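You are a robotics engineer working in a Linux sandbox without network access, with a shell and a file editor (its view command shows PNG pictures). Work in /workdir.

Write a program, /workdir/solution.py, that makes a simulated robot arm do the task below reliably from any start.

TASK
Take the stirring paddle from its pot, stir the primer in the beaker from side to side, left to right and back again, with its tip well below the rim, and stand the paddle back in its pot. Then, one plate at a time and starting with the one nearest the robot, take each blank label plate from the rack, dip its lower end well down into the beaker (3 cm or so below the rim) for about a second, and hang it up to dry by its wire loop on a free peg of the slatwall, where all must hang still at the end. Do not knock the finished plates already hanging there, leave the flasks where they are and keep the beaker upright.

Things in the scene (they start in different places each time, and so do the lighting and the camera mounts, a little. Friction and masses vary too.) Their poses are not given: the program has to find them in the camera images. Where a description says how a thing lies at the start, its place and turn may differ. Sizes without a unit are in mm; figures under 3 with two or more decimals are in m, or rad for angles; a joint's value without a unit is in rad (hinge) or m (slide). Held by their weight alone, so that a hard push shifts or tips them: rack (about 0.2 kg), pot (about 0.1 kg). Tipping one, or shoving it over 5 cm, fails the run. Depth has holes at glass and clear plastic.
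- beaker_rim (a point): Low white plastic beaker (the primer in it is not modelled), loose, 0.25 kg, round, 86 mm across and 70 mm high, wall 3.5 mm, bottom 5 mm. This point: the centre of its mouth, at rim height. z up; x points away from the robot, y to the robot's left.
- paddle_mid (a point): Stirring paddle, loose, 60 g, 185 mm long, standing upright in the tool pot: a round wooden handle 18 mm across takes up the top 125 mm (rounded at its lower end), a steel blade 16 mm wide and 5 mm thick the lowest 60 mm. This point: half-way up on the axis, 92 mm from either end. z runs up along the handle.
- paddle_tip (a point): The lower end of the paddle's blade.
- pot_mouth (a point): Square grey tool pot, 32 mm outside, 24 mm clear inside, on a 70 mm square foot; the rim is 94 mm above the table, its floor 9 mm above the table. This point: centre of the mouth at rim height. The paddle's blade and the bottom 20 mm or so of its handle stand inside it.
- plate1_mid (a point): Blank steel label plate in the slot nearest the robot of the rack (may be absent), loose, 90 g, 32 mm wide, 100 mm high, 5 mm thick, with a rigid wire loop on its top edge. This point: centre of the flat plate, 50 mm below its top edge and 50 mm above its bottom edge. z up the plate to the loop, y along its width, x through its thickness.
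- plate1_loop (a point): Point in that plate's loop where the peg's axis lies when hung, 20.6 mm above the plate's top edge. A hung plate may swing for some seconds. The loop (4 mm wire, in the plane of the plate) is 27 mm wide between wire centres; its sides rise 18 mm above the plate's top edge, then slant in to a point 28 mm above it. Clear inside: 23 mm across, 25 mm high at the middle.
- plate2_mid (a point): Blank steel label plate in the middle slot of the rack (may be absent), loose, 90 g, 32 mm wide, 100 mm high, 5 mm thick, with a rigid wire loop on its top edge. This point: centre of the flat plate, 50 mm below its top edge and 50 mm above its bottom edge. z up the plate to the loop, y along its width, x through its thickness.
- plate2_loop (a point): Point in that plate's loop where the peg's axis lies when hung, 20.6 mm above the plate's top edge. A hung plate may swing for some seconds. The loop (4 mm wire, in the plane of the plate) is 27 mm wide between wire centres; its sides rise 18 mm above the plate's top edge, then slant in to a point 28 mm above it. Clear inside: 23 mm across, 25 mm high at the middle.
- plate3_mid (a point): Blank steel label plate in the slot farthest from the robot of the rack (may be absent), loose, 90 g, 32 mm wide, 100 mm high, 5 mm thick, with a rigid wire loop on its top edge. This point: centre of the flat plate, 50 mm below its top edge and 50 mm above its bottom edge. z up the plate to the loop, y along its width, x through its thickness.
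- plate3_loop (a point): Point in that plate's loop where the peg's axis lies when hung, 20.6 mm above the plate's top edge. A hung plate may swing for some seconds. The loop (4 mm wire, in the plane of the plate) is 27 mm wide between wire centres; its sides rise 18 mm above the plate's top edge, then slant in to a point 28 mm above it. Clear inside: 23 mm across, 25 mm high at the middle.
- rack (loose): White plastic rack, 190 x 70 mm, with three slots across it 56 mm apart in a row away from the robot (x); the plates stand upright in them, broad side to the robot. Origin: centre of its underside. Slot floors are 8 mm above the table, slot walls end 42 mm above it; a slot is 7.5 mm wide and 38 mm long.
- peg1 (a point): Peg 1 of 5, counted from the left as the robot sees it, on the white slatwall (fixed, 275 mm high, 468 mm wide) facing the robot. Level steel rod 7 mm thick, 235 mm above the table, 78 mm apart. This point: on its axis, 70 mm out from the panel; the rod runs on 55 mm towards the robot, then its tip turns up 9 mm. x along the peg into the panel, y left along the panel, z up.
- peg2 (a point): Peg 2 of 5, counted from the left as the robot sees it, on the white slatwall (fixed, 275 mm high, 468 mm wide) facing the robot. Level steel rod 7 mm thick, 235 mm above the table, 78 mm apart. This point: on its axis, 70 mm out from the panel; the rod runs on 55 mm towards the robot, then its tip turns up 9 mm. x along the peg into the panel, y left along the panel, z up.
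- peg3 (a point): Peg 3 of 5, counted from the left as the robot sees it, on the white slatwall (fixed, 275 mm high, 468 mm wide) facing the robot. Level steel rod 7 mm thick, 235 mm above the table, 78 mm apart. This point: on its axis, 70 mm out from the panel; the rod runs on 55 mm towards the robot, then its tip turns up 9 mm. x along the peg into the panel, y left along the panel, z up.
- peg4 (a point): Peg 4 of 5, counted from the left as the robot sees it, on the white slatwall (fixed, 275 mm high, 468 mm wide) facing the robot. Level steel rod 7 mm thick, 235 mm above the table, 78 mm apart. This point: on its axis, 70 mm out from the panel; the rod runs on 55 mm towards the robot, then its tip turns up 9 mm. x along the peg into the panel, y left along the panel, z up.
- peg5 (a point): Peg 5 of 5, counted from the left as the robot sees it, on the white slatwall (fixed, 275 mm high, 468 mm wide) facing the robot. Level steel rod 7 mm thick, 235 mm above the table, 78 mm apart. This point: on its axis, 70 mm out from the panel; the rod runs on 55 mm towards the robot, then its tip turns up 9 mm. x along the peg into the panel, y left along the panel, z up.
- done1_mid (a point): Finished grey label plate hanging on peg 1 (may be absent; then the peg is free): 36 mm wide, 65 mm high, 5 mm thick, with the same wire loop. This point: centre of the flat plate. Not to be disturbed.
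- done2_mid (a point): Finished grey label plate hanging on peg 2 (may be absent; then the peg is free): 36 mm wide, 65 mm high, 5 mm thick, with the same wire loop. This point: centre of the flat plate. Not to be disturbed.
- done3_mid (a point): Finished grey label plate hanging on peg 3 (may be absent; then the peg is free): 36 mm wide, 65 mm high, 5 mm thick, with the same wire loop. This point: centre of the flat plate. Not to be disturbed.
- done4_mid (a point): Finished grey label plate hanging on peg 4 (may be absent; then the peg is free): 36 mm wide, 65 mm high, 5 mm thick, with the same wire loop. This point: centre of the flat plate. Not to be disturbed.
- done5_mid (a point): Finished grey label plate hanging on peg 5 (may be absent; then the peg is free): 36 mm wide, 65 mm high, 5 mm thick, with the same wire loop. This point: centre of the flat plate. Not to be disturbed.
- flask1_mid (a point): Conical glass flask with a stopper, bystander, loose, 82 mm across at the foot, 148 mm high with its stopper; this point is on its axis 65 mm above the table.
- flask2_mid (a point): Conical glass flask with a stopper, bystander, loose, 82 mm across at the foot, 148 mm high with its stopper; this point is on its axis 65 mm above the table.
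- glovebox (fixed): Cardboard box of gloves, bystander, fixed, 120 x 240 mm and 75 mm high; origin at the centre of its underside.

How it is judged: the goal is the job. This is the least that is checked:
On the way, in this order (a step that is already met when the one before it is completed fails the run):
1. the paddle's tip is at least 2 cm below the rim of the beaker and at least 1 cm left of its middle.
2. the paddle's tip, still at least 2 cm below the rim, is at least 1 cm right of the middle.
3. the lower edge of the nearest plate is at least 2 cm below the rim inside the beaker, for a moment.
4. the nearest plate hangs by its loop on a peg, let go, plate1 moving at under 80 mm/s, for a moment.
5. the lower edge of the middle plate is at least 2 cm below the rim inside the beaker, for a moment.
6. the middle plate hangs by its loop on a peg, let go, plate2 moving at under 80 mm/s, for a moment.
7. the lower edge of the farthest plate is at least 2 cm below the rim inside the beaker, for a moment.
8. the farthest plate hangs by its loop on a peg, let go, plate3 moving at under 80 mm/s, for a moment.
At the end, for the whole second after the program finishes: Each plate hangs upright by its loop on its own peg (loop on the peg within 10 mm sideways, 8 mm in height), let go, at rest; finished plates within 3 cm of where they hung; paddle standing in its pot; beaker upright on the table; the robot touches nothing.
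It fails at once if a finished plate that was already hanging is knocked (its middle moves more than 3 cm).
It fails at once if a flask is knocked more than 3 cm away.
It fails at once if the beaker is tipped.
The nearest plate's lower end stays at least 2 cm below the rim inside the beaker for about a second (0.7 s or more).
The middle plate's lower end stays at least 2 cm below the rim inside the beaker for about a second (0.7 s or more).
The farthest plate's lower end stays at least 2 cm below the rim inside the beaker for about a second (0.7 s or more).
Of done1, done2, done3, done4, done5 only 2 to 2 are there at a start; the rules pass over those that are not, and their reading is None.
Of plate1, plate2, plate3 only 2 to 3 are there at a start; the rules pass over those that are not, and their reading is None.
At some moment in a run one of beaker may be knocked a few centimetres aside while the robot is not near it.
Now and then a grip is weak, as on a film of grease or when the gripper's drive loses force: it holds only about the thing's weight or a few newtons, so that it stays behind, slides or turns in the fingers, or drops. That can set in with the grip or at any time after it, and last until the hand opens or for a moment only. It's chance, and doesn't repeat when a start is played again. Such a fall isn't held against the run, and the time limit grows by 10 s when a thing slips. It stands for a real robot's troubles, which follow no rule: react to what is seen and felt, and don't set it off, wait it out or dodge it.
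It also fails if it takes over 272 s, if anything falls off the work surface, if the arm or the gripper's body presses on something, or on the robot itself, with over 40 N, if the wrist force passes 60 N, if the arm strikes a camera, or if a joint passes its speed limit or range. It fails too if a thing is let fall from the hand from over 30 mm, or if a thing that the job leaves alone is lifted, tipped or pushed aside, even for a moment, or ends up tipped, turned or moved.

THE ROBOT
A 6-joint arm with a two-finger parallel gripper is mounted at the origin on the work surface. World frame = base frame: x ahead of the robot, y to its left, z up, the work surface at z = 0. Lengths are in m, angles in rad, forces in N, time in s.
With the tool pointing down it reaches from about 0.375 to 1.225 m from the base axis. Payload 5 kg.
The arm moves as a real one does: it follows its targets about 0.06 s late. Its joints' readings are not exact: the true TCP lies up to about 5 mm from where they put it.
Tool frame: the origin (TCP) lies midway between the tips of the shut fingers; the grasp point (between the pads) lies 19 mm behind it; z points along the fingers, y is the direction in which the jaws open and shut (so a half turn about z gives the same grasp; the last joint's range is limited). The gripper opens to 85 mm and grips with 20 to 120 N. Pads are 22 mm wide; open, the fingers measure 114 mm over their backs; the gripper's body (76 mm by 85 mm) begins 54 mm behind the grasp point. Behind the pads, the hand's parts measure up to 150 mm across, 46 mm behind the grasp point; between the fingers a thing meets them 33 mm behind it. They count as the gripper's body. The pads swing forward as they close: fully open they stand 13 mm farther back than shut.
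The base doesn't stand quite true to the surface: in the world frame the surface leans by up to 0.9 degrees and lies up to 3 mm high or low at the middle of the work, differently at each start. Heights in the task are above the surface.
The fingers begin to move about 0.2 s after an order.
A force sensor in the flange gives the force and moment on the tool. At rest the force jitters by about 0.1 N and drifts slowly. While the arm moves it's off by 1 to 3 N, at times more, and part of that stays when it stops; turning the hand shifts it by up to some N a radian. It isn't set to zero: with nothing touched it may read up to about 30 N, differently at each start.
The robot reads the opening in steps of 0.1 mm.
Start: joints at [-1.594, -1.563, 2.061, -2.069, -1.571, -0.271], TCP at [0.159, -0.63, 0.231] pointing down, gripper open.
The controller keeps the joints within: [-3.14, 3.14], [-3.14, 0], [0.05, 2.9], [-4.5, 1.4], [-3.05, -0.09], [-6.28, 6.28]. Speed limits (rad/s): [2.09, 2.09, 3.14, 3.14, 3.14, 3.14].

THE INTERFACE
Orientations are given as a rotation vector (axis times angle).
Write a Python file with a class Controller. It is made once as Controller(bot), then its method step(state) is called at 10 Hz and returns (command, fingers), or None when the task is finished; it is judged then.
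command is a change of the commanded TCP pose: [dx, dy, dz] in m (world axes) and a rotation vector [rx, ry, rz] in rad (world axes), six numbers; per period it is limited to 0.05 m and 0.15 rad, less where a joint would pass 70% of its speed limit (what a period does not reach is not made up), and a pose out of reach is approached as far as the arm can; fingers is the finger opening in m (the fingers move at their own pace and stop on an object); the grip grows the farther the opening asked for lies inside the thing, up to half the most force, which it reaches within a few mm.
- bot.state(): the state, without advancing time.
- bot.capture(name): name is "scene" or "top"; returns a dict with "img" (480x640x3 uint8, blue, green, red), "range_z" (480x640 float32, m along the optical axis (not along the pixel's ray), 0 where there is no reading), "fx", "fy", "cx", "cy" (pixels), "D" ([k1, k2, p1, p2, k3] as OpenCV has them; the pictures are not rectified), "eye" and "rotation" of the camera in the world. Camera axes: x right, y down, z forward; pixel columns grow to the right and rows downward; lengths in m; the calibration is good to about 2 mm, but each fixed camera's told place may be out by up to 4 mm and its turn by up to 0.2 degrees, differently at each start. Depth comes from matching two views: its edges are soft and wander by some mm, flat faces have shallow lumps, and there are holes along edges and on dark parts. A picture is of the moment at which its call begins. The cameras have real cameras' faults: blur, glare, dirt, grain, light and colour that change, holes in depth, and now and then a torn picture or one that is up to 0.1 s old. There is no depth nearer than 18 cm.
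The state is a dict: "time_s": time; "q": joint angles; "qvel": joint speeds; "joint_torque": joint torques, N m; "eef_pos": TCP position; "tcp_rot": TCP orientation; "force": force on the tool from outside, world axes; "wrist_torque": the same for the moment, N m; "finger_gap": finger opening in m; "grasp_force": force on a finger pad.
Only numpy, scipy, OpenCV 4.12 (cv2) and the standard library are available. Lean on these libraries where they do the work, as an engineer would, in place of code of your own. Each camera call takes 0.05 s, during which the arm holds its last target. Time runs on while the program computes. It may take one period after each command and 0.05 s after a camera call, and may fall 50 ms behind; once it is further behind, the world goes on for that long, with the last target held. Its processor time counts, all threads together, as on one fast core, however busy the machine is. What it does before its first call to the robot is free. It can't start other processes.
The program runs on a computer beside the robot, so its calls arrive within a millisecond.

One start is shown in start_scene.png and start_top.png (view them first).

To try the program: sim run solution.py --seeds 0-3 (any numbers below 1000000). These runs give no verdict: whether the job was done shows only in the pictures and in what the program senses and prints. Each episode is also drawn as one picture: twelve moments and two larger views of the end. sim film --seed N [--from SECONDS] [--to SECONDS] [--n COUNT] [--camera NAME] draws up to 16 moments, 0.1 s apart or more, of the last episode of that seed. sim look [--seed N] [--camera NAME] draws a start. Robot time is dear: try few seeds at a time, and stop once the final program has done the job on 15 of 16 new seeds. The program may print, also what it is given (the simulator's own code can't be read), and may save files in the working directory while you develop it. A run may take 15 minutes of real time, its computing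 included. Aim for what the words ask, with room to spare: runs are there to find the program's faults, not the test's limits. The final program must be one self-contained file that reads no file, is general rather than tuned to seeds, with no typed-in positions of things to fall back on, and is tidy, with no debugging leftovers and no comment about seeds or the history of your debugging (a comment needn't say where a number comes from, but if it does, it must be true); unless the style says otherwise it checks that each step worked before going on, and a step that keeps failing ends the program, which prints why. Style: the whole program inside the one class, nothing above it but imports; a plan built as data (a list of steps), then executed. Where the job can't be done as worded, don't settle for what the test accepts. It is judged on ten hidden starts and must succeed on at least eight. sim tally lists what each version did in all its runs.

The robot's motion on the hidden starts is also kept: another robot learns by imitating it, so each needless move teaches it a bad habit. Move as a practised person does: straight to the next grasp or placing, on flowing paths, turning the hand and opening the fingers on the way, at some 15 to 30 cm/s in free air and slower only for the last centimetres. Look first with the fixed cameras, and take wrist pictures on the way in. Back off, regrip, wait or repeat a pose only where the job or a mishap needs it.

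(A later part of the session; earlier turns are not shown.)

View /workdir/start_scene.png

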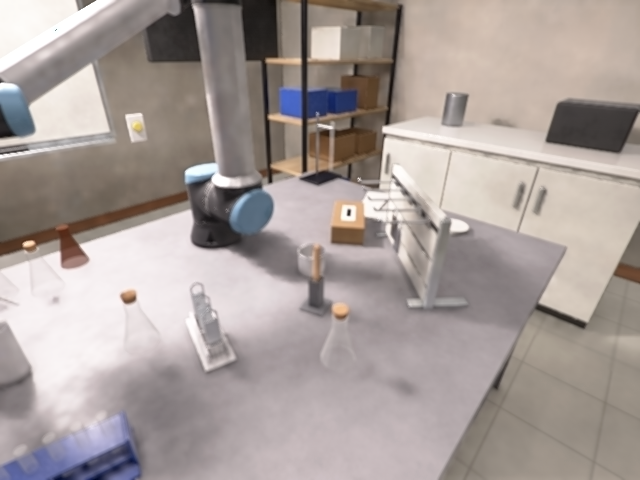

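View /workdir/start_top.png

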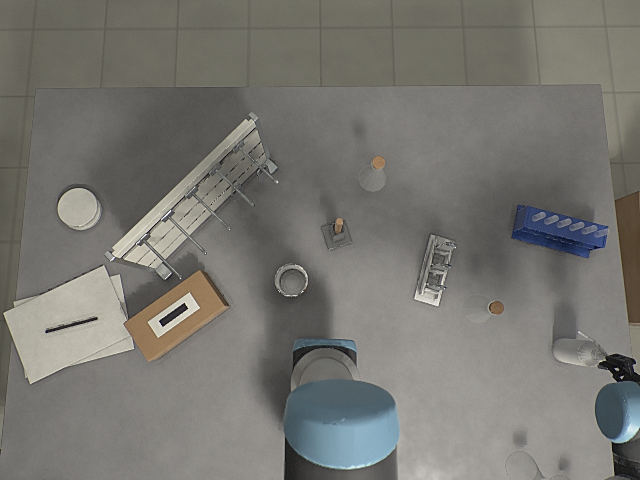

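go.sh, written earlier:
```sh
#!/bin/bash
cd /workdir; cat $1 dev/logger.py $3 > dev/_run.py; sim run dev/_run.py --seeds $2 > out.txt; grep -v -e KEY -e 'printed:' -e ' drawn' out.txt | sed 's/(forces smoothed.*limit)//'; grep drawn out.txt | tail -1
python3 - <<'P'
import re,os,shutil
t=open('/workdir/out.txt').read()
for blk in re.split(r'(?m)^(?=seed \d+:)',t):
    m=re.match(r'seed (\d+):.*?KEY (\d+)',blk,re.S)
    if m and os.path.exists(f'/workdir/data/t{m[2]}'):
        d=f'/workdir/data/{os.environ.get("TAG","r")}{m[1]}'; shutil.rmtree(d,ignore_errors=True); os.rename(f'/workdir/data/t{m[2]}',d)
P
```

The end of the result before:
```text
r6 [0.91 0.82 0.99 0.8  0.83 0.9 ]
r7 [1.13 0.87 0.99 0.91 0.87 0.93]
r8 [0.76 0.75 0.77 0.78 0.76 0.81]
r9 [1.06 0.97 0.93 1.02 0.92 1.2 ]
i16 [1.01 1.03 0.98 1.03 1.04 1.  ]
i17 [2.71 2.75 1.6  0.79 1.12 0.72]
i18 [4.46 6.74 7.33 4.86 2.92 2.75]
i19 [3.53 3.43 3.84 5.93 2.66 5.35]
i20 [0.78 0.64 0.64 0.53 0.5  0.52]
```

```bash
cd /workdir; cat > /tmp/e.py <<'E'
import sys; sys.path.insert(0,'/workdir/dev')
from ed import *
rep("return max(ratios) > 1.8","return max(ratios) > 1.6")
rep("""            yield from self.open_to(thing.width + 0.008)
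            slide =""","""            yield from self.open_to(thing.width + 0.008)
            thing.askew = True
            slide =""")
rep("""                self.hanging[thing.peg] = depth
""","""                self.hanging[thing.peg], thing.askew = depth, True
""")
E
python3 /tmp/e.py; cat >> dev/x_dbg.py <<'E'
    def plates_swing(self):
        r=yield from super().plates_swing(); self.p('swing',np.array(self.ratios)); return r
E
sed -i "s/np.arccos(-g\[:3,2\]@thing.pose\[:3,2\])/np.arccos(np.clip(-g[:3,2]@thing.pose[:3,2],-1,1))/; s/if self.held is None or self.held.fallen or .*: self.p('probe'/if self.held is None or self.held.fallen or self.contact[2]>15: self.p('probe'/; s/if self.state\['time_s'\]>2: self.p('is_at'/if self.state['time_s']>2 and r<.3: self.p('is_at'/" dev/x_dbg.py
. dev/mk.sh; mk "SALT=2;WHICH=[0,0,1];WHEN=(0.6,6.0)"; TAG=i dev/go.sh solution.py 22-29 /tmp/x.py
```

```text
seed 22: stopped at 32.19 s: the force at the wrist passed 60 N (32.19 s, 1.98 s of it while the program computed)
  peaks : {'wrist_N': 69.61, 'joint_speed': 0.27}
       [12.3] let go paddle None [0.  0.  0.3] F [-1.1  0.7  8.4]
       [17.3] INJECT plate 1 [438.7  -8.  203.6]
       [17.6] WEAK plate 1 0.0 36.0
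    17.6 s, dip plate 1: it is slipping out of the fingers
    17.9 s, dip plate 1: it is slipping out of the fingers
       [21.0] found plate [406.4  31.5  74.5] [31.5 94.7 -6. ]
       [21.0] grasp plate 1 tilt 13.8 in obj [-18.4   0.  114.9] phi 105.0 62.0 False
seed 23: ran (26.7 s, 0.15 s of it while the program computed)
  peaks : {'wrist_N': 14.03, 'joint_speed': 0.22}
       [5.9] WEAK paddle 15.2 17.5
    5.9 s, stir paddle: the grip has gone weak
    10.3 s, stir paddle: touched something (19 N)
       [15.0] WEAK paddle 3.3 17.8
    15.0 s, stir paddle: the grip has gone weak
    19.5 s, stir paddle: touched something (20 N)
       [24.8] INJECT paddle [657.5 -96.5 251.8]
       [25.1] WEAK paddle 0.0 21.9
    25.1 s, stir paddle: it is slipping out of the fingers
    25.4 s, stir paddle: it is slipping out of the fingers
    stopping: 'stir paddle' failed 6 times
seed 24: ran (29.69 s, 0.64 s of it while the program computed)
  peaks : {'wrist_N': 37.72, 'joint_speed': 0.26}
       [5.2] WEAK paddle 4.3 17.8
    5.2 s, stir paddle: the grip has gone weak
       [8.5] INJECT paddle [606.5 -97.4 270.7]
       [8.8] WEAK paddle 0.0 21.9
    8.8 s, stir paddle: it is slipping out of the fingers
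    9.1 s, stir paddle: it is slipping out of the fingers
       [12.3] cal REJECTED
       [12.3] is_at paddle -0.94
       [12.3] found paddle [582.6 -68.2   9.7] [-61.   79.2  -0.3]
       [12.3] grasp paddle tilt 0.2 in obj [ 9.4  0.  90. ] phi 90.0 48.0 True
       [19.3] probe True [-11.4   2.9  26.7] -3.2
    19.3 s, stir paddle: touched something (29 N)
       [19.7] grasp paddle tilt 0.2 in obj [ 9.4  0.  90. ] phi 90.0 48.0 True
       [23.8] probe True [-12.1   3.4  27.2] -3.2
    23.8 s, stir paddle: touched something (30 N)
       [24.2] grasp paddle tilt 0.2 in obj [ 9.4  0.  90. ] phi 90.0 48.0 True
       [28.4] probe True [-12.7   3.8  26.1] -3.2
    28.4 s, stir paddle: touched something (29 N)
    stopping: 'stir paddle' failed 6 times
seed 25: ran (23.13 s, 1.03 s of it while the program computed)
  peaks : {'wrist_N': 16.77, 'joint_speed': 0.24}
       [9.3] INJECT paddle [506.6 -93.5 264.5]
       [9.6] WEAK paddle 0.0 21.9
    9.6 s, stand paddle: it is slipping out of the fingers
    9.9 s, stand paddle: it is slipping out of the fingers
       [13.1] is_at paddle -0.94
       [13.1] found paddle [ 396.3 -170.6    8.9] [85.8 51.3  0.1]
       [13.1] grasp paddle tilt 0.1 in obj [  9.1  -0.  120. ] phi 90.0 48.0 True
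       [19.5] probe True [-5.3  2.7 18.7] 2.5
    20.3 s, stand paddle: no room to get there
    21.2 s, stand paddle: no room to lower the paddle
    21.5 s, stand paddle: no room to lower the paddle
    21.8 s, stand paddle: no room to lower the paddle
    stopping: 'stand paddle' failed 6 times
seed 26: ran (59.76 s, 0.16 s of it while the program computed)
  peaks : {'wrist_N': 11.92, 'joint_speed': 0.3}
       [12.9] let go paddle None [-0.   0.   0.2] F [-0.6 -0.5  8.1]
       [16.7] beaker 2 [ 52.  -23.3] True
       [20.3] INJECT plate 1 [451.9 145.2 115.2]
       [20.5] WEAK plate 1 0.0 35.3
    20.5 s, dip plate 1: it is slipping out of the fingers
    20.8 s, dip plate 1: it is slipping out of the fingers
       [24.0] renewed [  0.    0.  -32.2]
       [28.3] let go plate 1 0.0 [ 0.  -0.   0.3] F [-0.1 -0.6  2.7]
       [33.1] WEAK plate 2 2.6 31.9
    33.1 s, dip plate 2: the grip has gone weak
       [41.6] let go plate 2 0.156 [ 0. -0.  0.] F [-1.8  4.2 12. ]
       [53.6] let go plate 3 -0.078 [ 0.  -0.  -0.6] F [ 0.  -1.4  2.8]
       [56.3] swing [1.  1.  0.7 3.2 1.2 7.1]
       [57.5] swing [1.  0.9 0.9 1.  1.4 0.9]
    job done
seed 27: ran (51.2 s, 0.45 s of it while the program computed)
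  peaks : {'wrist_N': 14.3, 'joint_speed': 0.3}
       [10.1] INJECT paddle [ 557.7 -107.9  238.7]
       [10.4] WEAK paddle 0.0 21.9
    10.4 s, stand paddle: it is slipping out of the fingers
    10.7 s, stand paddle: it is slipping out of the fingers
       [13.9] cal REJECTED
       [13.9] found paddle [ 546.4 -100.7   19.6] [14.1 -3.8 98.9]
       [24.4] let go plate 1 -0.078 [ 0.  -0.  -0.4] F [-0.1  2.9  6.4]
       [35.2] let go plate 2 0.156 [-0.   0.  -0.2] F [-0.9  3.6  8.5]
       [35.6] is_at plate 2 0.27
       [46.2] let go plate 3 0.0 [-0.   0.   0.3] F [-2.2  5.8 14.4]
       [48.9] swing [1.2 1.  0.5 0.9 0.2 0.9]
    job done
seed 28: ran (61.12 s, 0.17 s of it while the program computed)
  peaks : {'wrist_N': 14.37, 'joint_speed': 0.31}
       [5.7] WEAK paddle 24.1 17.2
    5.7 s, stir paddle: the grip has gone weak
       [15.8] let go paddle None [0.  0.  0.3] F [-1.   0.6  8.6]
       [24.6] INJECT plate 1 [565.3 219.9 196.2]
       [24.9] WEAK plate 1 0.0 36.0
    24.9 s, hang plate 1: it is slipping out of the fingers
    25.2 s, hang plate 1: it is slipping out of the fingers
       [31.6] probe True [-3.3  2.3 17.6] 6.6
       [31.6] renewed [ 0.   0.  -1.6]
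       [35.0] let go plate 1 0.0 [ 0.  -0.  -0.1] F [-1.5 -0.5 10.4]
       [45.3] let go plate 2 0.156 [ 0.  -0.  -0.7] F [ 0.1 -1.6  3.7]
       [49.6] beaker 2 [-53.4  19.8] True
       [56.2] let go plate 3 -0.156 [ 0.  -0.  -0.4] F [-0.2 -2.2  4.7]
       [58.8] swing [0.7 1.1 0.7 0.5 1.  0.6]
    job done
seed 29: ran (63.69 s, 0.89 s of it while the program computed)
  peaks : {'wrist_N': 17.29, 'joint_speed': 0.28}
       [9.0] INJECT paddle [455.8  48.8 194.3]
       [9.3] WEAK paddle 0.0 21.9
    9.3 s, stand paddle: it is slipping out of the fingers
    9.6 s, stand paddle: it is slipping out of the fingers
       [12.6] is_at paddle -0.94
       [12.6] found paddle [494.4  38.9   9.1] [-72.8  -9.9  67.8]
       [12.6] grasp paddle tilt 11.0 in obj [ 13.   -3.5 148.6] phi 45.0 48.0 False
       [21.6] sighted [ 7.4 -3.2  7.5] 4.6
       [22.6] sighted [ 1.8  0.  -5. ] 0.0
       [24.6] probe False [ 0.2  0.6 -0.1] 84.0
       [28.1] probe True [-1.1  0.2 19.4] 11.2
       [28.1] let go paddle None [0.  0.  2.2] F [-0.6  0.8 19.1]
       [37.9] let go plate 1 -0.156 [ 0.  -0.   0.7] F [ 0.5 -1.9  2.7]
       [47.9] let go plate 2 0.0 [ 0.  -0.  -0.5] F [ 0.1 -1.3  3.7]
       [51.8] beaker 2 [-21.5  57.4] True
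       [58.7] let go plate 3 0.156 [ 0.  -0.   0.9] F [ 0.1 -2.4  5. ]
       [61.4] swing [0.9 1.  1.1 0.6 0.8 0.5]
    job done
8 run
seed 29 drawn, picture: /workdir/pics/film_56_29.png
```

```bash
cd /workdir; python3 dev/t8.py i22 i24 i25 i27 i29; cat > dev/tr.py <<'E'
import sys; sys.path.insert(0,'/workdir/dev')
import rec,numpy as np
np.set_printoptions(suppress=True,precision=1)
for a in sys.argv[1:]:
    d,t0,t1=a.split(':'); L,N=rec.read(d); print(d); F0=None
    for s,p,o in L:
        if float(t0)<s['time_s']<float(t1):
            F0=s['force'] if F0 is None else F0; print(round(s['time_s'],1),p[:3,3]*1000,s['eef_pos']*1000,round(o*1000),round(s['finger_gap']*1000,1),round(s['grasp_force'],1),(s['force']-F0).round(0))
E
python3 dev/tr.py i23:5.5:7.2 i23:9.3:11.2 i22:31.2:33 i24:18.2:19.9; sim film --seed 23 --from 5 --to 12 --n 12
```

View /workdir/pics/F0.png

```text
i22 plate 2.0 [590, 194, 93, 26, 22] [np.float64(-1.38), np.float64(-1.46), np.float64(-0.84), np.float64(-0.93), np.float64(-0.7)] (array([0.406, 0.031, 0.074]), array([ 0.315,  0.947, -0.06 ]), np.float64(-0.13))
i24 paddle 0.2 [450] (np.float64(-1.2855462868994203), array([0.508, 0.029, 0.009, 2.227, 1.574])) (array([ 0.583, -0.068,  0.01 ]), array([-0.61 ,  0.792, -0.003]), np.float64(0.0))
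i25 paddle 0.2 [502] (np.float64(-1.2022145007596325), array([ 0.501, -0.108,  0.009,  0.539,  1.569])) (array([ 0.396, -0.171,  0.009]), array([0.858, 0.513, 0.001]), np.float64(0.0))
i27 paddle 0.3 [78] (np.float64(-1.2268482444307467), array([ 0.564, -0.105,  0.141,  2.882, -0.147])) (array([ 0.546, -0.101,  0.02 ]), array([ 0.141, -0.038,  0.989]), np.float64(0.0))
i29 paddle 0.3 [341, 21] (np.float64(-1.1579268520895487), array([ 0.405,  0.027,  0.092, -3.007,  0.826])) (array([0.494, 0.039, 0.009]), array([-0.728, -0.099,  0.678]), np.float64(0.0))
i23
5.6 [657.8 -96.5 152. ] [656.5 -91.6 157.4] 10 16.6 58.3 [0. 0. 0.]
5.7 [657.1 -96.2 155.5] [656.5 -91.6 157.4] 10 16.6 58.3 [-0.  0.  0.]
5.9 [657.1 -96.2 155.5] [656.2 -91.5 159.1] 10 17.5 15.2 [-0.  0. -3.]
6.0 [657.1 -96.2 155.5] [656.5 -91.6 161.4] 10 17.5 14.2 [-0. -0. -2.]
6.1 [657.1 -96.2 155.5] [656.4 -91.6 161.3] 10 17.5 14.2 [-1. -1. -2.]
6.2 [657.  -96.2 153.5] [656.4 -91.5 161.2] 10 17.5 14.2 [-0. -1. -2.]
6.3 [657.  -96.2 151.6] [656.5 -91.6 160.3] 10 17.5 14.2 [-0. -1. -2.]
6.4 [657.  -96.2 151.6] [656.4 -91.6 158.3] 26 17.5 14.2 [ 0. -1. -2.]
6.5 [657.  -96.2 151.6] [656.3 -91.6 157.2] 26 17.5 14.2 [ 0. -1. -1.]
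6.6 [657.  -96.2 151.6] [656.4 -91.6 157.3] 26 17.5 14.2 [ 0. -1. -2.]
6.7 [657.  -96.2 151.6] [656.4 -91.6 157.3] 26 25.9 0.0 [ 0. -1. -1.]
6.8 [657.1 -96.2 151.6] [656.4 -91.6 157.3] 26 25.9 0.0 [-0. -1. -1.]
6.9 [657.1 -96.2 151.6] [656.4 -91.6 157.3] 26 25.9 0.0 [ 0. -1. -1.]
7.0 [657.1 -96.2 151.6] [656.5 -91.6 157.3] 26 25.9 0.0 [ 0.  0. -1.]
7.1 [657.1 -96.2 151.6] [656.5 -91.6 157.3] 26 25.9 0.0 [ 0. -0. -1.]
i23
9.4 [657.5 -96.4 151.6] [656.9 -91.7 157.3] 26 25.9 0.0 [0. 0. 0.]
9.5 [657.5 -96.4 151.6] [656.9 -91.7 157.3] 26 25.9 0.0 [-0.  0. -0.]
9.6 [657.5 -96.4 151.6] [656.9 -91.8 157.3] 26 25.9 0.0 [-0.  0. -0.]
9.7 [657.5 -96.4 151.6] [656.9 -91.8 157.3] 26 25.9 0.0 [-0.  1. -0.]
9.8 [657.6 -96.4 151.6] [656.9 -91.8 157.3] 26 25.9 0.0 [1. 0. 0.]
9.9 [657.6 -96.4 151.6] [656.9 -91.8 157.3] 26 25.9 0.0 [ 0. -0.  0.]
10.0 [657.6 -96.4 151.6] [657.  -91.8 157.3] 26 25.9 0.0 [ 1.  0. -1.]
10.1 [657.6 -96.4 151.6] [657.  -91.8 157.3] 26 25.9 0.0 [2. 0. 0.]
10.2 [657.6 -96.4 151.6] [657.  -91.8 157.3] 26 25.9 0.0 [2. 0. 1.]
10.3 [655.6 -96.1 151.7] [656.7 -91.7 157.2] 26 25.9 0.0 [-15.   7.   1.]
10.4 [655.6 -96.1 151.7] [655.8 -91.6 157.2] 26 25.9 0.0 [ 2.  0. -0.]
10.5 [655.6 -96.1 151.7] [655.  -91.5 157.4] 26 25.9 0.0 [ 2.  1. -0.]
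10.6 [655.6 -96.1 151.7] [655.  -91.5 157.5] 26 25.9 0.0 [2. 0. 0.]
10.7 [655.7 -96.2 152.8] [655.  -91.5 157.5] 26 25.9 0.0 [1. 0. 0.]
10.8 [655.7 -96.2 156. ] [654.9 -91.5 157.9] 26 25.9 0.0 [ 1.  0. -1.]
10.9 [655.8 -96.2 159.9] [654.9 -91.5 160. ] 26 25.9 0.0 [ 1.  1. -1.]
11.0 [655.8 -96.2 163.7] [655.  -91.4 163.6] 26 25.9 0.0 [ 1.  0. -0.]
11.1 [655.9 -96.2 167.6] [655.1 -91.4 167.5] 26 25.9 0.0 [ 0. -0. -1.]
i22
31.2 [432.4 -58.7  91. ] [434.3 -40.2 105.9] 24 28.6 59.0 [0. 0. 0.]
31.3 [432.1 -65.8  74.3] [434.  -51.8  96.8] 24 28.6 59.0 [1. 0. 1.]
31.4 [432.  -69.6  55.3] [433.6 -60.5  82.4] 24 28.6 59.0 [1. 0. 0.]
31.5 [431.9 -71.2  36.8] [433.3 -66.   64.5] 24 28.6 59.0 [0. 0. 1.]
31.6 [431.9 -71.4  25.3] [432.9 -68.7  45.7] 24 28.6 59.0 [ 1.  1. -1.]
31.7 [431.9 -71.4  19.2] [432.4 -69.3  30.6] 24 28.6 59.0 [-0. -0. -0.]
31.8 [431.9 -71.4  13.2] [432.3 -69.4  21.8] 24 28.6 59.0 [ 1. -0. -0.]
31.9 [431.9 -71.4   7.2] [432.4 -69.5  15.8] 24 28.6 59.0 [-0. -0. -1.]
32.0 [431.9 -71.4   1.3] [432.5 -69.6   9.9] 24 28.6 59.0 [-0. -0. -0.]
32.1 [431.9 -71.4  -2.4] [432.4 -69.6   4. ] 24 28.6 59.0 [ 1.  0. -0.]
i24
18.3 [527.7   3.1   0.8] [529.9  -3.8   6.5] 48 48.0 0.0 [0. 0. 0.]
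18.4 [527.7   3.1   0.2] [529.9  -3.7   5.9] 48 48.0 0.0 [-0.  0. -0.]
18.5 [527.7   3.1  -0.4] [529.9  -3.7   5.3] 48 48.0 0.0 [ 0. -0.  0.]
18.6 [527.7   3.1  -1. ] [529.9  -3.7   4.7] 48 48.0 0.0 [0. 0. 0.]
18.7 [527.7   3.1  -1.6] [529.9  -3.7   4.1] 48 48.0 0.0 [1. 0. 0.]
18.8 [527.7   3.1  -2.2] [529.9  -3.7   3.5] 48 48.0 0.0 [ 1. -0.  0.]
18.9 [527.7   3.1  -2.8] [529.9  -3.7   2.9] 48 48.0 0.0 [ 1. -1.  0.]
19.0 [527.7   3.1  -3.4] [529.9  -3.7   2.3] 48 48.0 0.0 [ 0. -0.  0.]
19.1 [527.7   3.1  -4. ] [529.9  -3.7   1.7] 48 48.0 0.0 [-0. -0.  0.]
19.2 [527.7   3.1  -4.6] [529.9  -3.7   1.1] 48 48.0 0.0 [ 0. -0.  0.]
19.3 [526.9   3.3  -1.4] [530.1  -3.7   0.7] 48 48.0 13.3 [-12.   3.  27.]
19.4 [526.9   3.3  -1.4] [529.5  -3.6   1.9] 48 48.0 0.0 [-0. -0. -1.]
19.5 [526.9   3.3  -1.4] [529.1  -3.5   3.4] 48 48.0 0.0 [-0.  0. -0.]
19.6 [526.9   3.3  -1.4] [529.1  -3.5   3.4] 48 48.0 0.0 [-0.  0. -0.]
19.7 [526.9   3.3   2.5] [529.1  -3.5   3.4] 48 48.0 0.0 [-0. -0. -0.]
19.8 [527.    3.3  14.1] [528.9  -3.5   5.2] 48 48.0 0.0 [-1.  0. -1.]
picture: /workdir/pics/part_1_23.png
```

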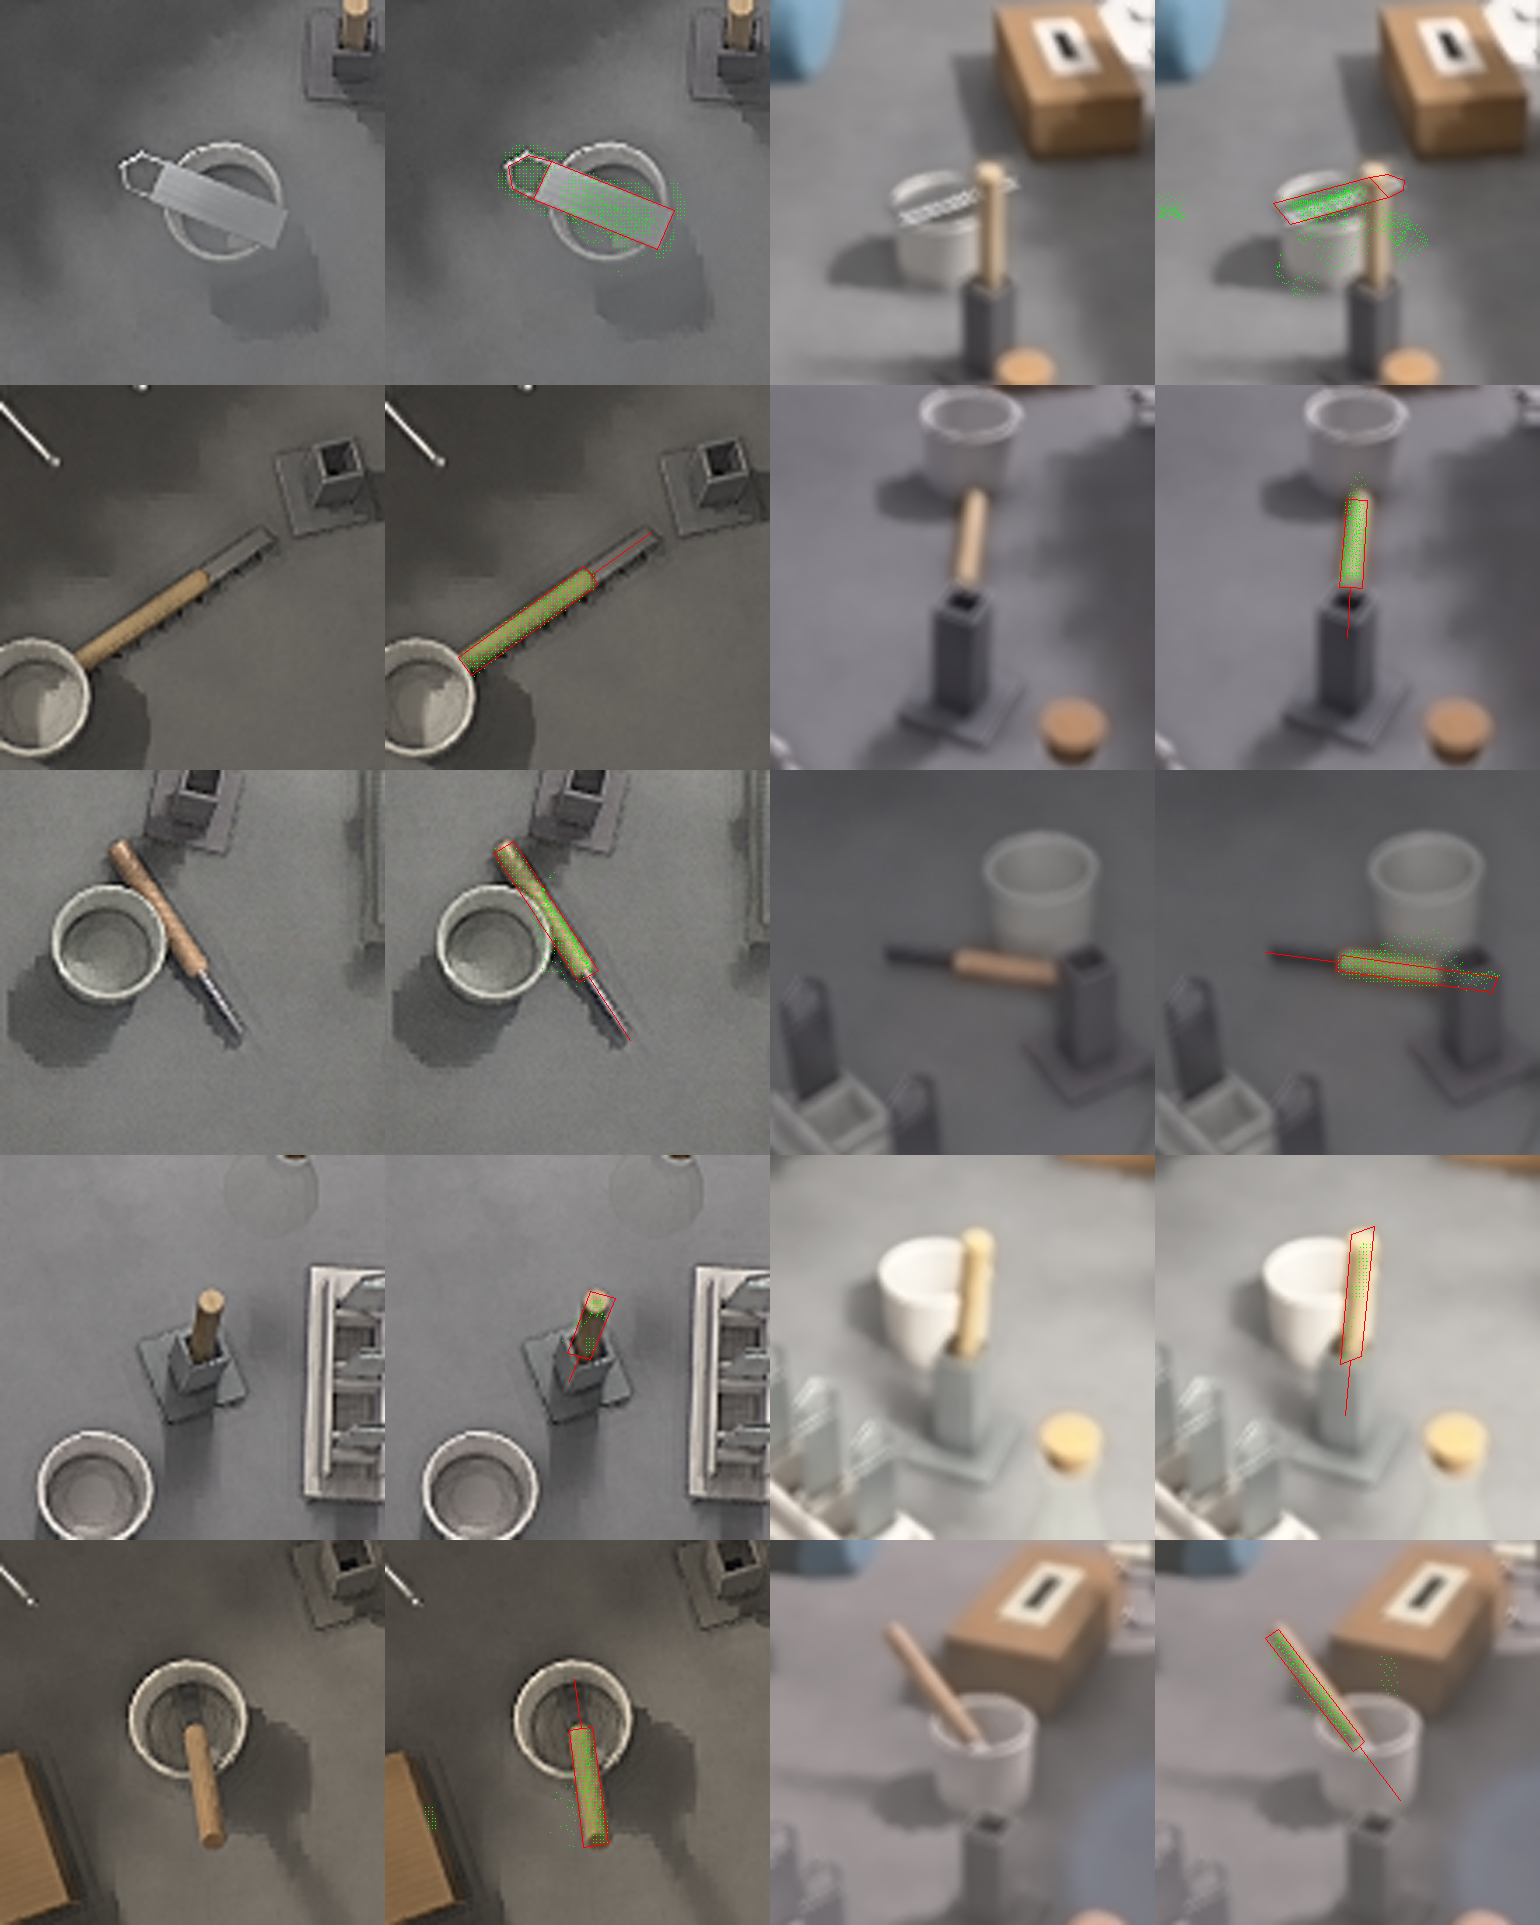

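```bash
cd /workdir; cat > /tmp/e.py <<'E'
import sys; sys.path.insert(0,'/workdir/dev')
from ed import *
meth('take','''
    def take(self, thing):
        if self.held is not thing:
            yield from self.grasp(thing)
        while thing.crosswise:
            yield from self.lay_down(thing)
            yield from self.grasp(thing)
            if thing.crosswise:
                raise self.Mishap("still no room to grasp it from its end")
''')
rep("while thing.crosswise:","if thing.crosswise:")
rep("""        thing.unsure = thing.askew = thing.fallen
""","""        thing.pose = self.pose @ thing.grip
        thing.unsure = thing.askew = thing.fallen
        thing.crosswise = thing.grip[2, 2] > -0.65
""")
rep("""                               askew=False)     # it may have turned in the fingers""","""                               askew=False,     # it may have turned in the fingers
                               crosswise=False)     # it is held too far across its length to be stood up""")
rep("""        hand = self.hand_for(place)
""","""        hand = self.hand_for(place)
        hand = self.raised(hand, max(0.011 * abs(hand[2, 0]) - hand[2, 3], 0))
""")
rep("hand = self.raised(place @ np.linalg.inv(thing.grip), 0.02)","hand = self.raised(self.hand_for(place), 0.025)")
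rep("(4 + grasp[2, 2] + 10 * abs(height - middle) if","(4 + grasp[2, 2] + 10 * abs(height - middle) + 60 * reach if")
rep("""force[2] / 30000)
                return True""","""force[2] / 30000)
                while np.linalg.norm(self.felt(unloaded)) > 2 * self.BUMP and self.pose[2, 3] < lowest + distance:
                    yield
                    self.give_way(unloaded)
                return True""")
rep("""                while np.linalg.norm(self.felt(unloaded)) > 2 * self.BUMP and self.pose[2, 3] < lowest + distance:
                    yield
                    self.give_way(unloaded)
""","""                yield from range(2 if np.linalg.norm(force) > 2 * self.BUMP else 0)
""")
meth('lift_out','''
    def lift_out(self, thing):
        """Pose straight above, at which the held thing is clear of whatever it stands in or lies against."""
        rim = 0.03
        for holder, reach, height in ((self.rack, 0.1, self.SLOT_RIM), (self.beaker, 0.045, self.BEAKER_RIM),
                                      (self.pot, 0.02, self.POT_RIM)):
            if np.linalg.norm(thing.pose[:2, 3] - holder[:2, 3]) < reach:
                rim = max(rim, height)
        least = max(rim + 0.012 - thing.pose[2, 3], 0.02)
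        poses = [self.raised(self.pose, least + more) for more in (np.arange(0, 0.11, 0.02) if thing.fallen else [0])]
        room = self.clearances(poses, thing.width, self.solids([thing.name]), thing).min(1)
        return poses[np.argmax(np.minimum(room, 0.012))]
''')
rep("""                    due = tight + 0.25 * np.linalg.norm(poses[:, :3, 3] - end, axis=1)[:, None]
                    room = np.where(room >= due - 0.002, np.maximum(room, self.MARGIN), room)
""","""                    distance = np.linalg.norm(poses[:, :3, 3] - end, axis=1)[:, None]
                    room = np.where(room >= tight + 0.25 * distance - 0.002, np.maximum(room, self.MARGIN),
                                    room - np.minimum(tight, 0) * (distance < 0.1))
""")
rep("""        yield from self.halt()
""","""        yield from self.halt()
        for _ in range(5):
            if self.held and self.has_hold() and self.state["grasp_force"] < 0.1:
                yield
""")
rep("ATTEMPTS = 6","ATTEMPTS = 7")
E
python3 /tmp/e.py; . dev/mk.sh; mk "SALT=2;WHICH=[0,0,1];WHEN=(0.6,6.0)"; TAG=i dev/go.sh solution.py 22-25 /tmp/x.py
```

```text
seed 22: ran (36.42 s, 1.67 s of it while the program computed)
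  peaks : {'wrist_N': 10.39, 'joint_speed': 0.43}
       [12.2] let go paddle None [ 0.  -0.   0.3] F [-1.   1.   8.7]
       [17.3] INJECT plate 1 [438.7  -8.  203.4]
       [17.6] WEAK plate 1 0.0 36.0
    17.6 s, dip plate 1: it is slipping out of the fingers
       [20.8] found plate [383.2  37.3  74. ] [24.4 96.8 -6.1]
       [20.8] grasp plate 1 tilt 44.9 in obj [ 7.8 -0.  60.5] phi 60.0 58.0 False
    28.5 s, dip plate 1: the fingers did not close on it
    29.2 s, dip plate 1: touched something (11 N)
       [33.1] found plate [337.2  66.1   2.5] [51.4 85.8  0. ]
    33.1 s, dip plate 1: no room to grasp the plate 1
    34.5 s, dip plate 1: no room to grasp the plate 1
    34.8 s, dip plate 1: no room to grasp the plate 1
    35.1 s, dip plate 1: no room to grasp the plate 1
    stopping: 'dip plate 1' failed 7 times
seed 23: ran (60.78 s, 1.02 s of it while the program computed)
  peaks : {'wrist_N': 11.23, 'joint_speed': 0.42}
       [7.8] INJECT paddle [482.3 -37.3 216.6]
       [8.1] WEAK paddle 0.0 21.9
    8.1 s, stir paddle: it is slipping out of the fingers
    10.9 s, stir paddle: touched something (9 N)
       [14.1] is_at paddle -0.95
       [14.1] found paddle [353.2   5.  186.6] [ 53.7 -13.5 -83.3]
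       [14.1] grasp paddle tilt 28.4 in obj [-7.5  2.  94.5] phi 120.0 44.0 False
       [19.4] beaker 2 [ 2.2 15.7] True
       [25.2] probe True [-0.6 -0.   3.2] 13.3
       [25.2] let go paddle None [ 4.3 -0.  -0. ] F [ 3.2 -0.4 -1. ]
       [25.6] grasp paddle tilt 45.0 in obj [ -1.2   0.  137.2] phi 45.0 48.0 True
    27.0 s, stir paddle: touched something (10 N)
       [27.3] grasp paddle tilt 45.0 in obj [ -1.2   0.  137.2] phi 45.0 48.0 True
       [32.2] probe True [-1.4  1.7 12.3] 5.3
       [33.0] cal REJECTED
       [36.5] beaker 1 [-57.6   0.3] True
    36.5 s, stir paddle: the beaker has moved
       [38.0] sighted [-2.7 -6.4  5.1] 2.1
       [44.0] probe False [0.6 0.1 0.4] -10.0
    44.0 s, stir paddle: the beaker's floor was not felt
       [45.9] sighted [-0.1  0.  -4. ] 0.2
       [51.8] probe False [-0.  -0.5  0. ] -10.0
    51.8 s, stir paddle: the beaker's floor was not felt
       [53.5] sighted [2.2 0.  0.1] 1.8
       [59.5] probe False [-0.5  0.1  0.4] -10.0
    59.5 s, stir paddle: the beaker's floor was not felt
    stopping: 'stir paddle' failed 7 times
seed 24: ran (72.91 s, 0.76 s of it while the program computed)
  peaks : {'wrist_N': 9.1, 'joint_speed': 0.33}
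       [6.9] INJECT paddle [467.4  72.4 274.3]
       [7.2] WEAK paddle 0.0 21.9
    7.2 s, stir paddle: it is slipping out of the fingers
       [10.4] is_at paddle -0.94
       [10.4] found paddle [480.6 110.8   7.4] [-74.1  -1.3  67.1]
       [10.4] grasp paddle tilt 2.8 in obj [-13.4  -0.  148.6] phi 45.0 48.0 False
       [20.5] sighted [-7.  -5.6  6.2] 2.9
       [23.5] probe True [-1.4  0.7  7.4] 8.4
       [23.5] renewed [-0.  -0.  -3.4]
       [27.3] sighted [3.2 4.8 0. ] 0.4
       [28.1] sighted [ 0.7 -0.   0. ] 0.4
       [30.2] probe False [-0.  -0.2  0.4] 84.0
       [33.8] probe True [-0.9  0.4  9.8] 9.3
       [33.8] let go paddle None [1.1 0.5 0.3] F [-0.3  0.2  9.7]
       [44.6] let go plate 1 0.156 [ 0.  -0.   0.7] F [ 0.3 -1.4  3.6]
       [48.9] beaker 2 [-62.4  23. ] True
       [57.3] let go plate 2 -0.156 [ 0.  -2.   3.1] F [0.7 3.1 0.2]
       [68.0] let go plate 3 -0.078 [ 0.  -1.5  3. ] F [-0.1  0.7  6.2]
       [70.6] swing [0.9 1.1 0.6 0.8 0.6 0.9]
    job done
seed 25: ran (81.7 s, 0.95 s of it while the program computed)
  peaks : {'wrist_N': 17.02, 'joint_speed': 0.35}
       [9.3] INJECT paddle [506.3 -93.4 265.1]
       [9.6] WEAK paddle 0.0 21.9
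    9.6 s, stand paddle: it is slipping out of the fingers
       [12.9] is_at paddle -0.95
       [12.9] found paddle [ 403.6 -169.2    8.9] [85.2 52.3  0.1]
       [12.9] grasp paddle tilt 0.1 in obj [  9.1  -0.  120. ] phi 90.0 44.0 True
       [19.4] probe True [-4.6  2.4 17.2] 3.1
       [20.1] beaker 2 [10.2 -5.8] False
       [25.7] probe True [-1.1 -0.3  6.5] 10.0
       [25.7] let go paddle None [-1. -0.  0.] F [-6.4 -0.8 -1.3]
       [26.1] grasp paddle tilt 45.0 in obj [  1.2   0.  137.2] phi 45.0 48.0 True
       [31.6] probe True [-1.8  1.   6.7] 3.8
       [32.5] cal REJECTED
       [32.5] beaker 2 [ 86.9 131.4] True
       [36.5] sighted [-3.4 -2.3 -4.9] 2.0
       [37.2] sighted [-0.8  0.   3. ] 0.5
       [39.0] probe True [-1.1 -0.1  6.5] 90.0
       [41.1] probe False [-0.9  0.2  0.4] 84.0
       [45.1] probe True [ 0.1  1.  10.7] 5.1
       [45.1] let go paddle None [-4.1  1.9 -3.9] F [-0.3  0.7 10.8]
       [48.7] WEAK plate 1 35.0 30.9
    48.7 s, dip plate 1: the grip has gone weak
       [56.9] let go plate 1 -0.156 [-0.   0.   0.1] F [-1.5  5.7 11.7]
       [62.9] WEAK plate 3 21.6 31.3
       [69.0] renewed [ 0.   0.  -0.6]
       [75.0] let go plate 3 -0.078 [-0.   0.   1.8] F [0.3 0.2 0.9]
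       [79.4] swing [1.  1.  1.  0.9]
    job done
4 run
seed 25 drawn, picture: /workdir/pics/film_60_25.png
```

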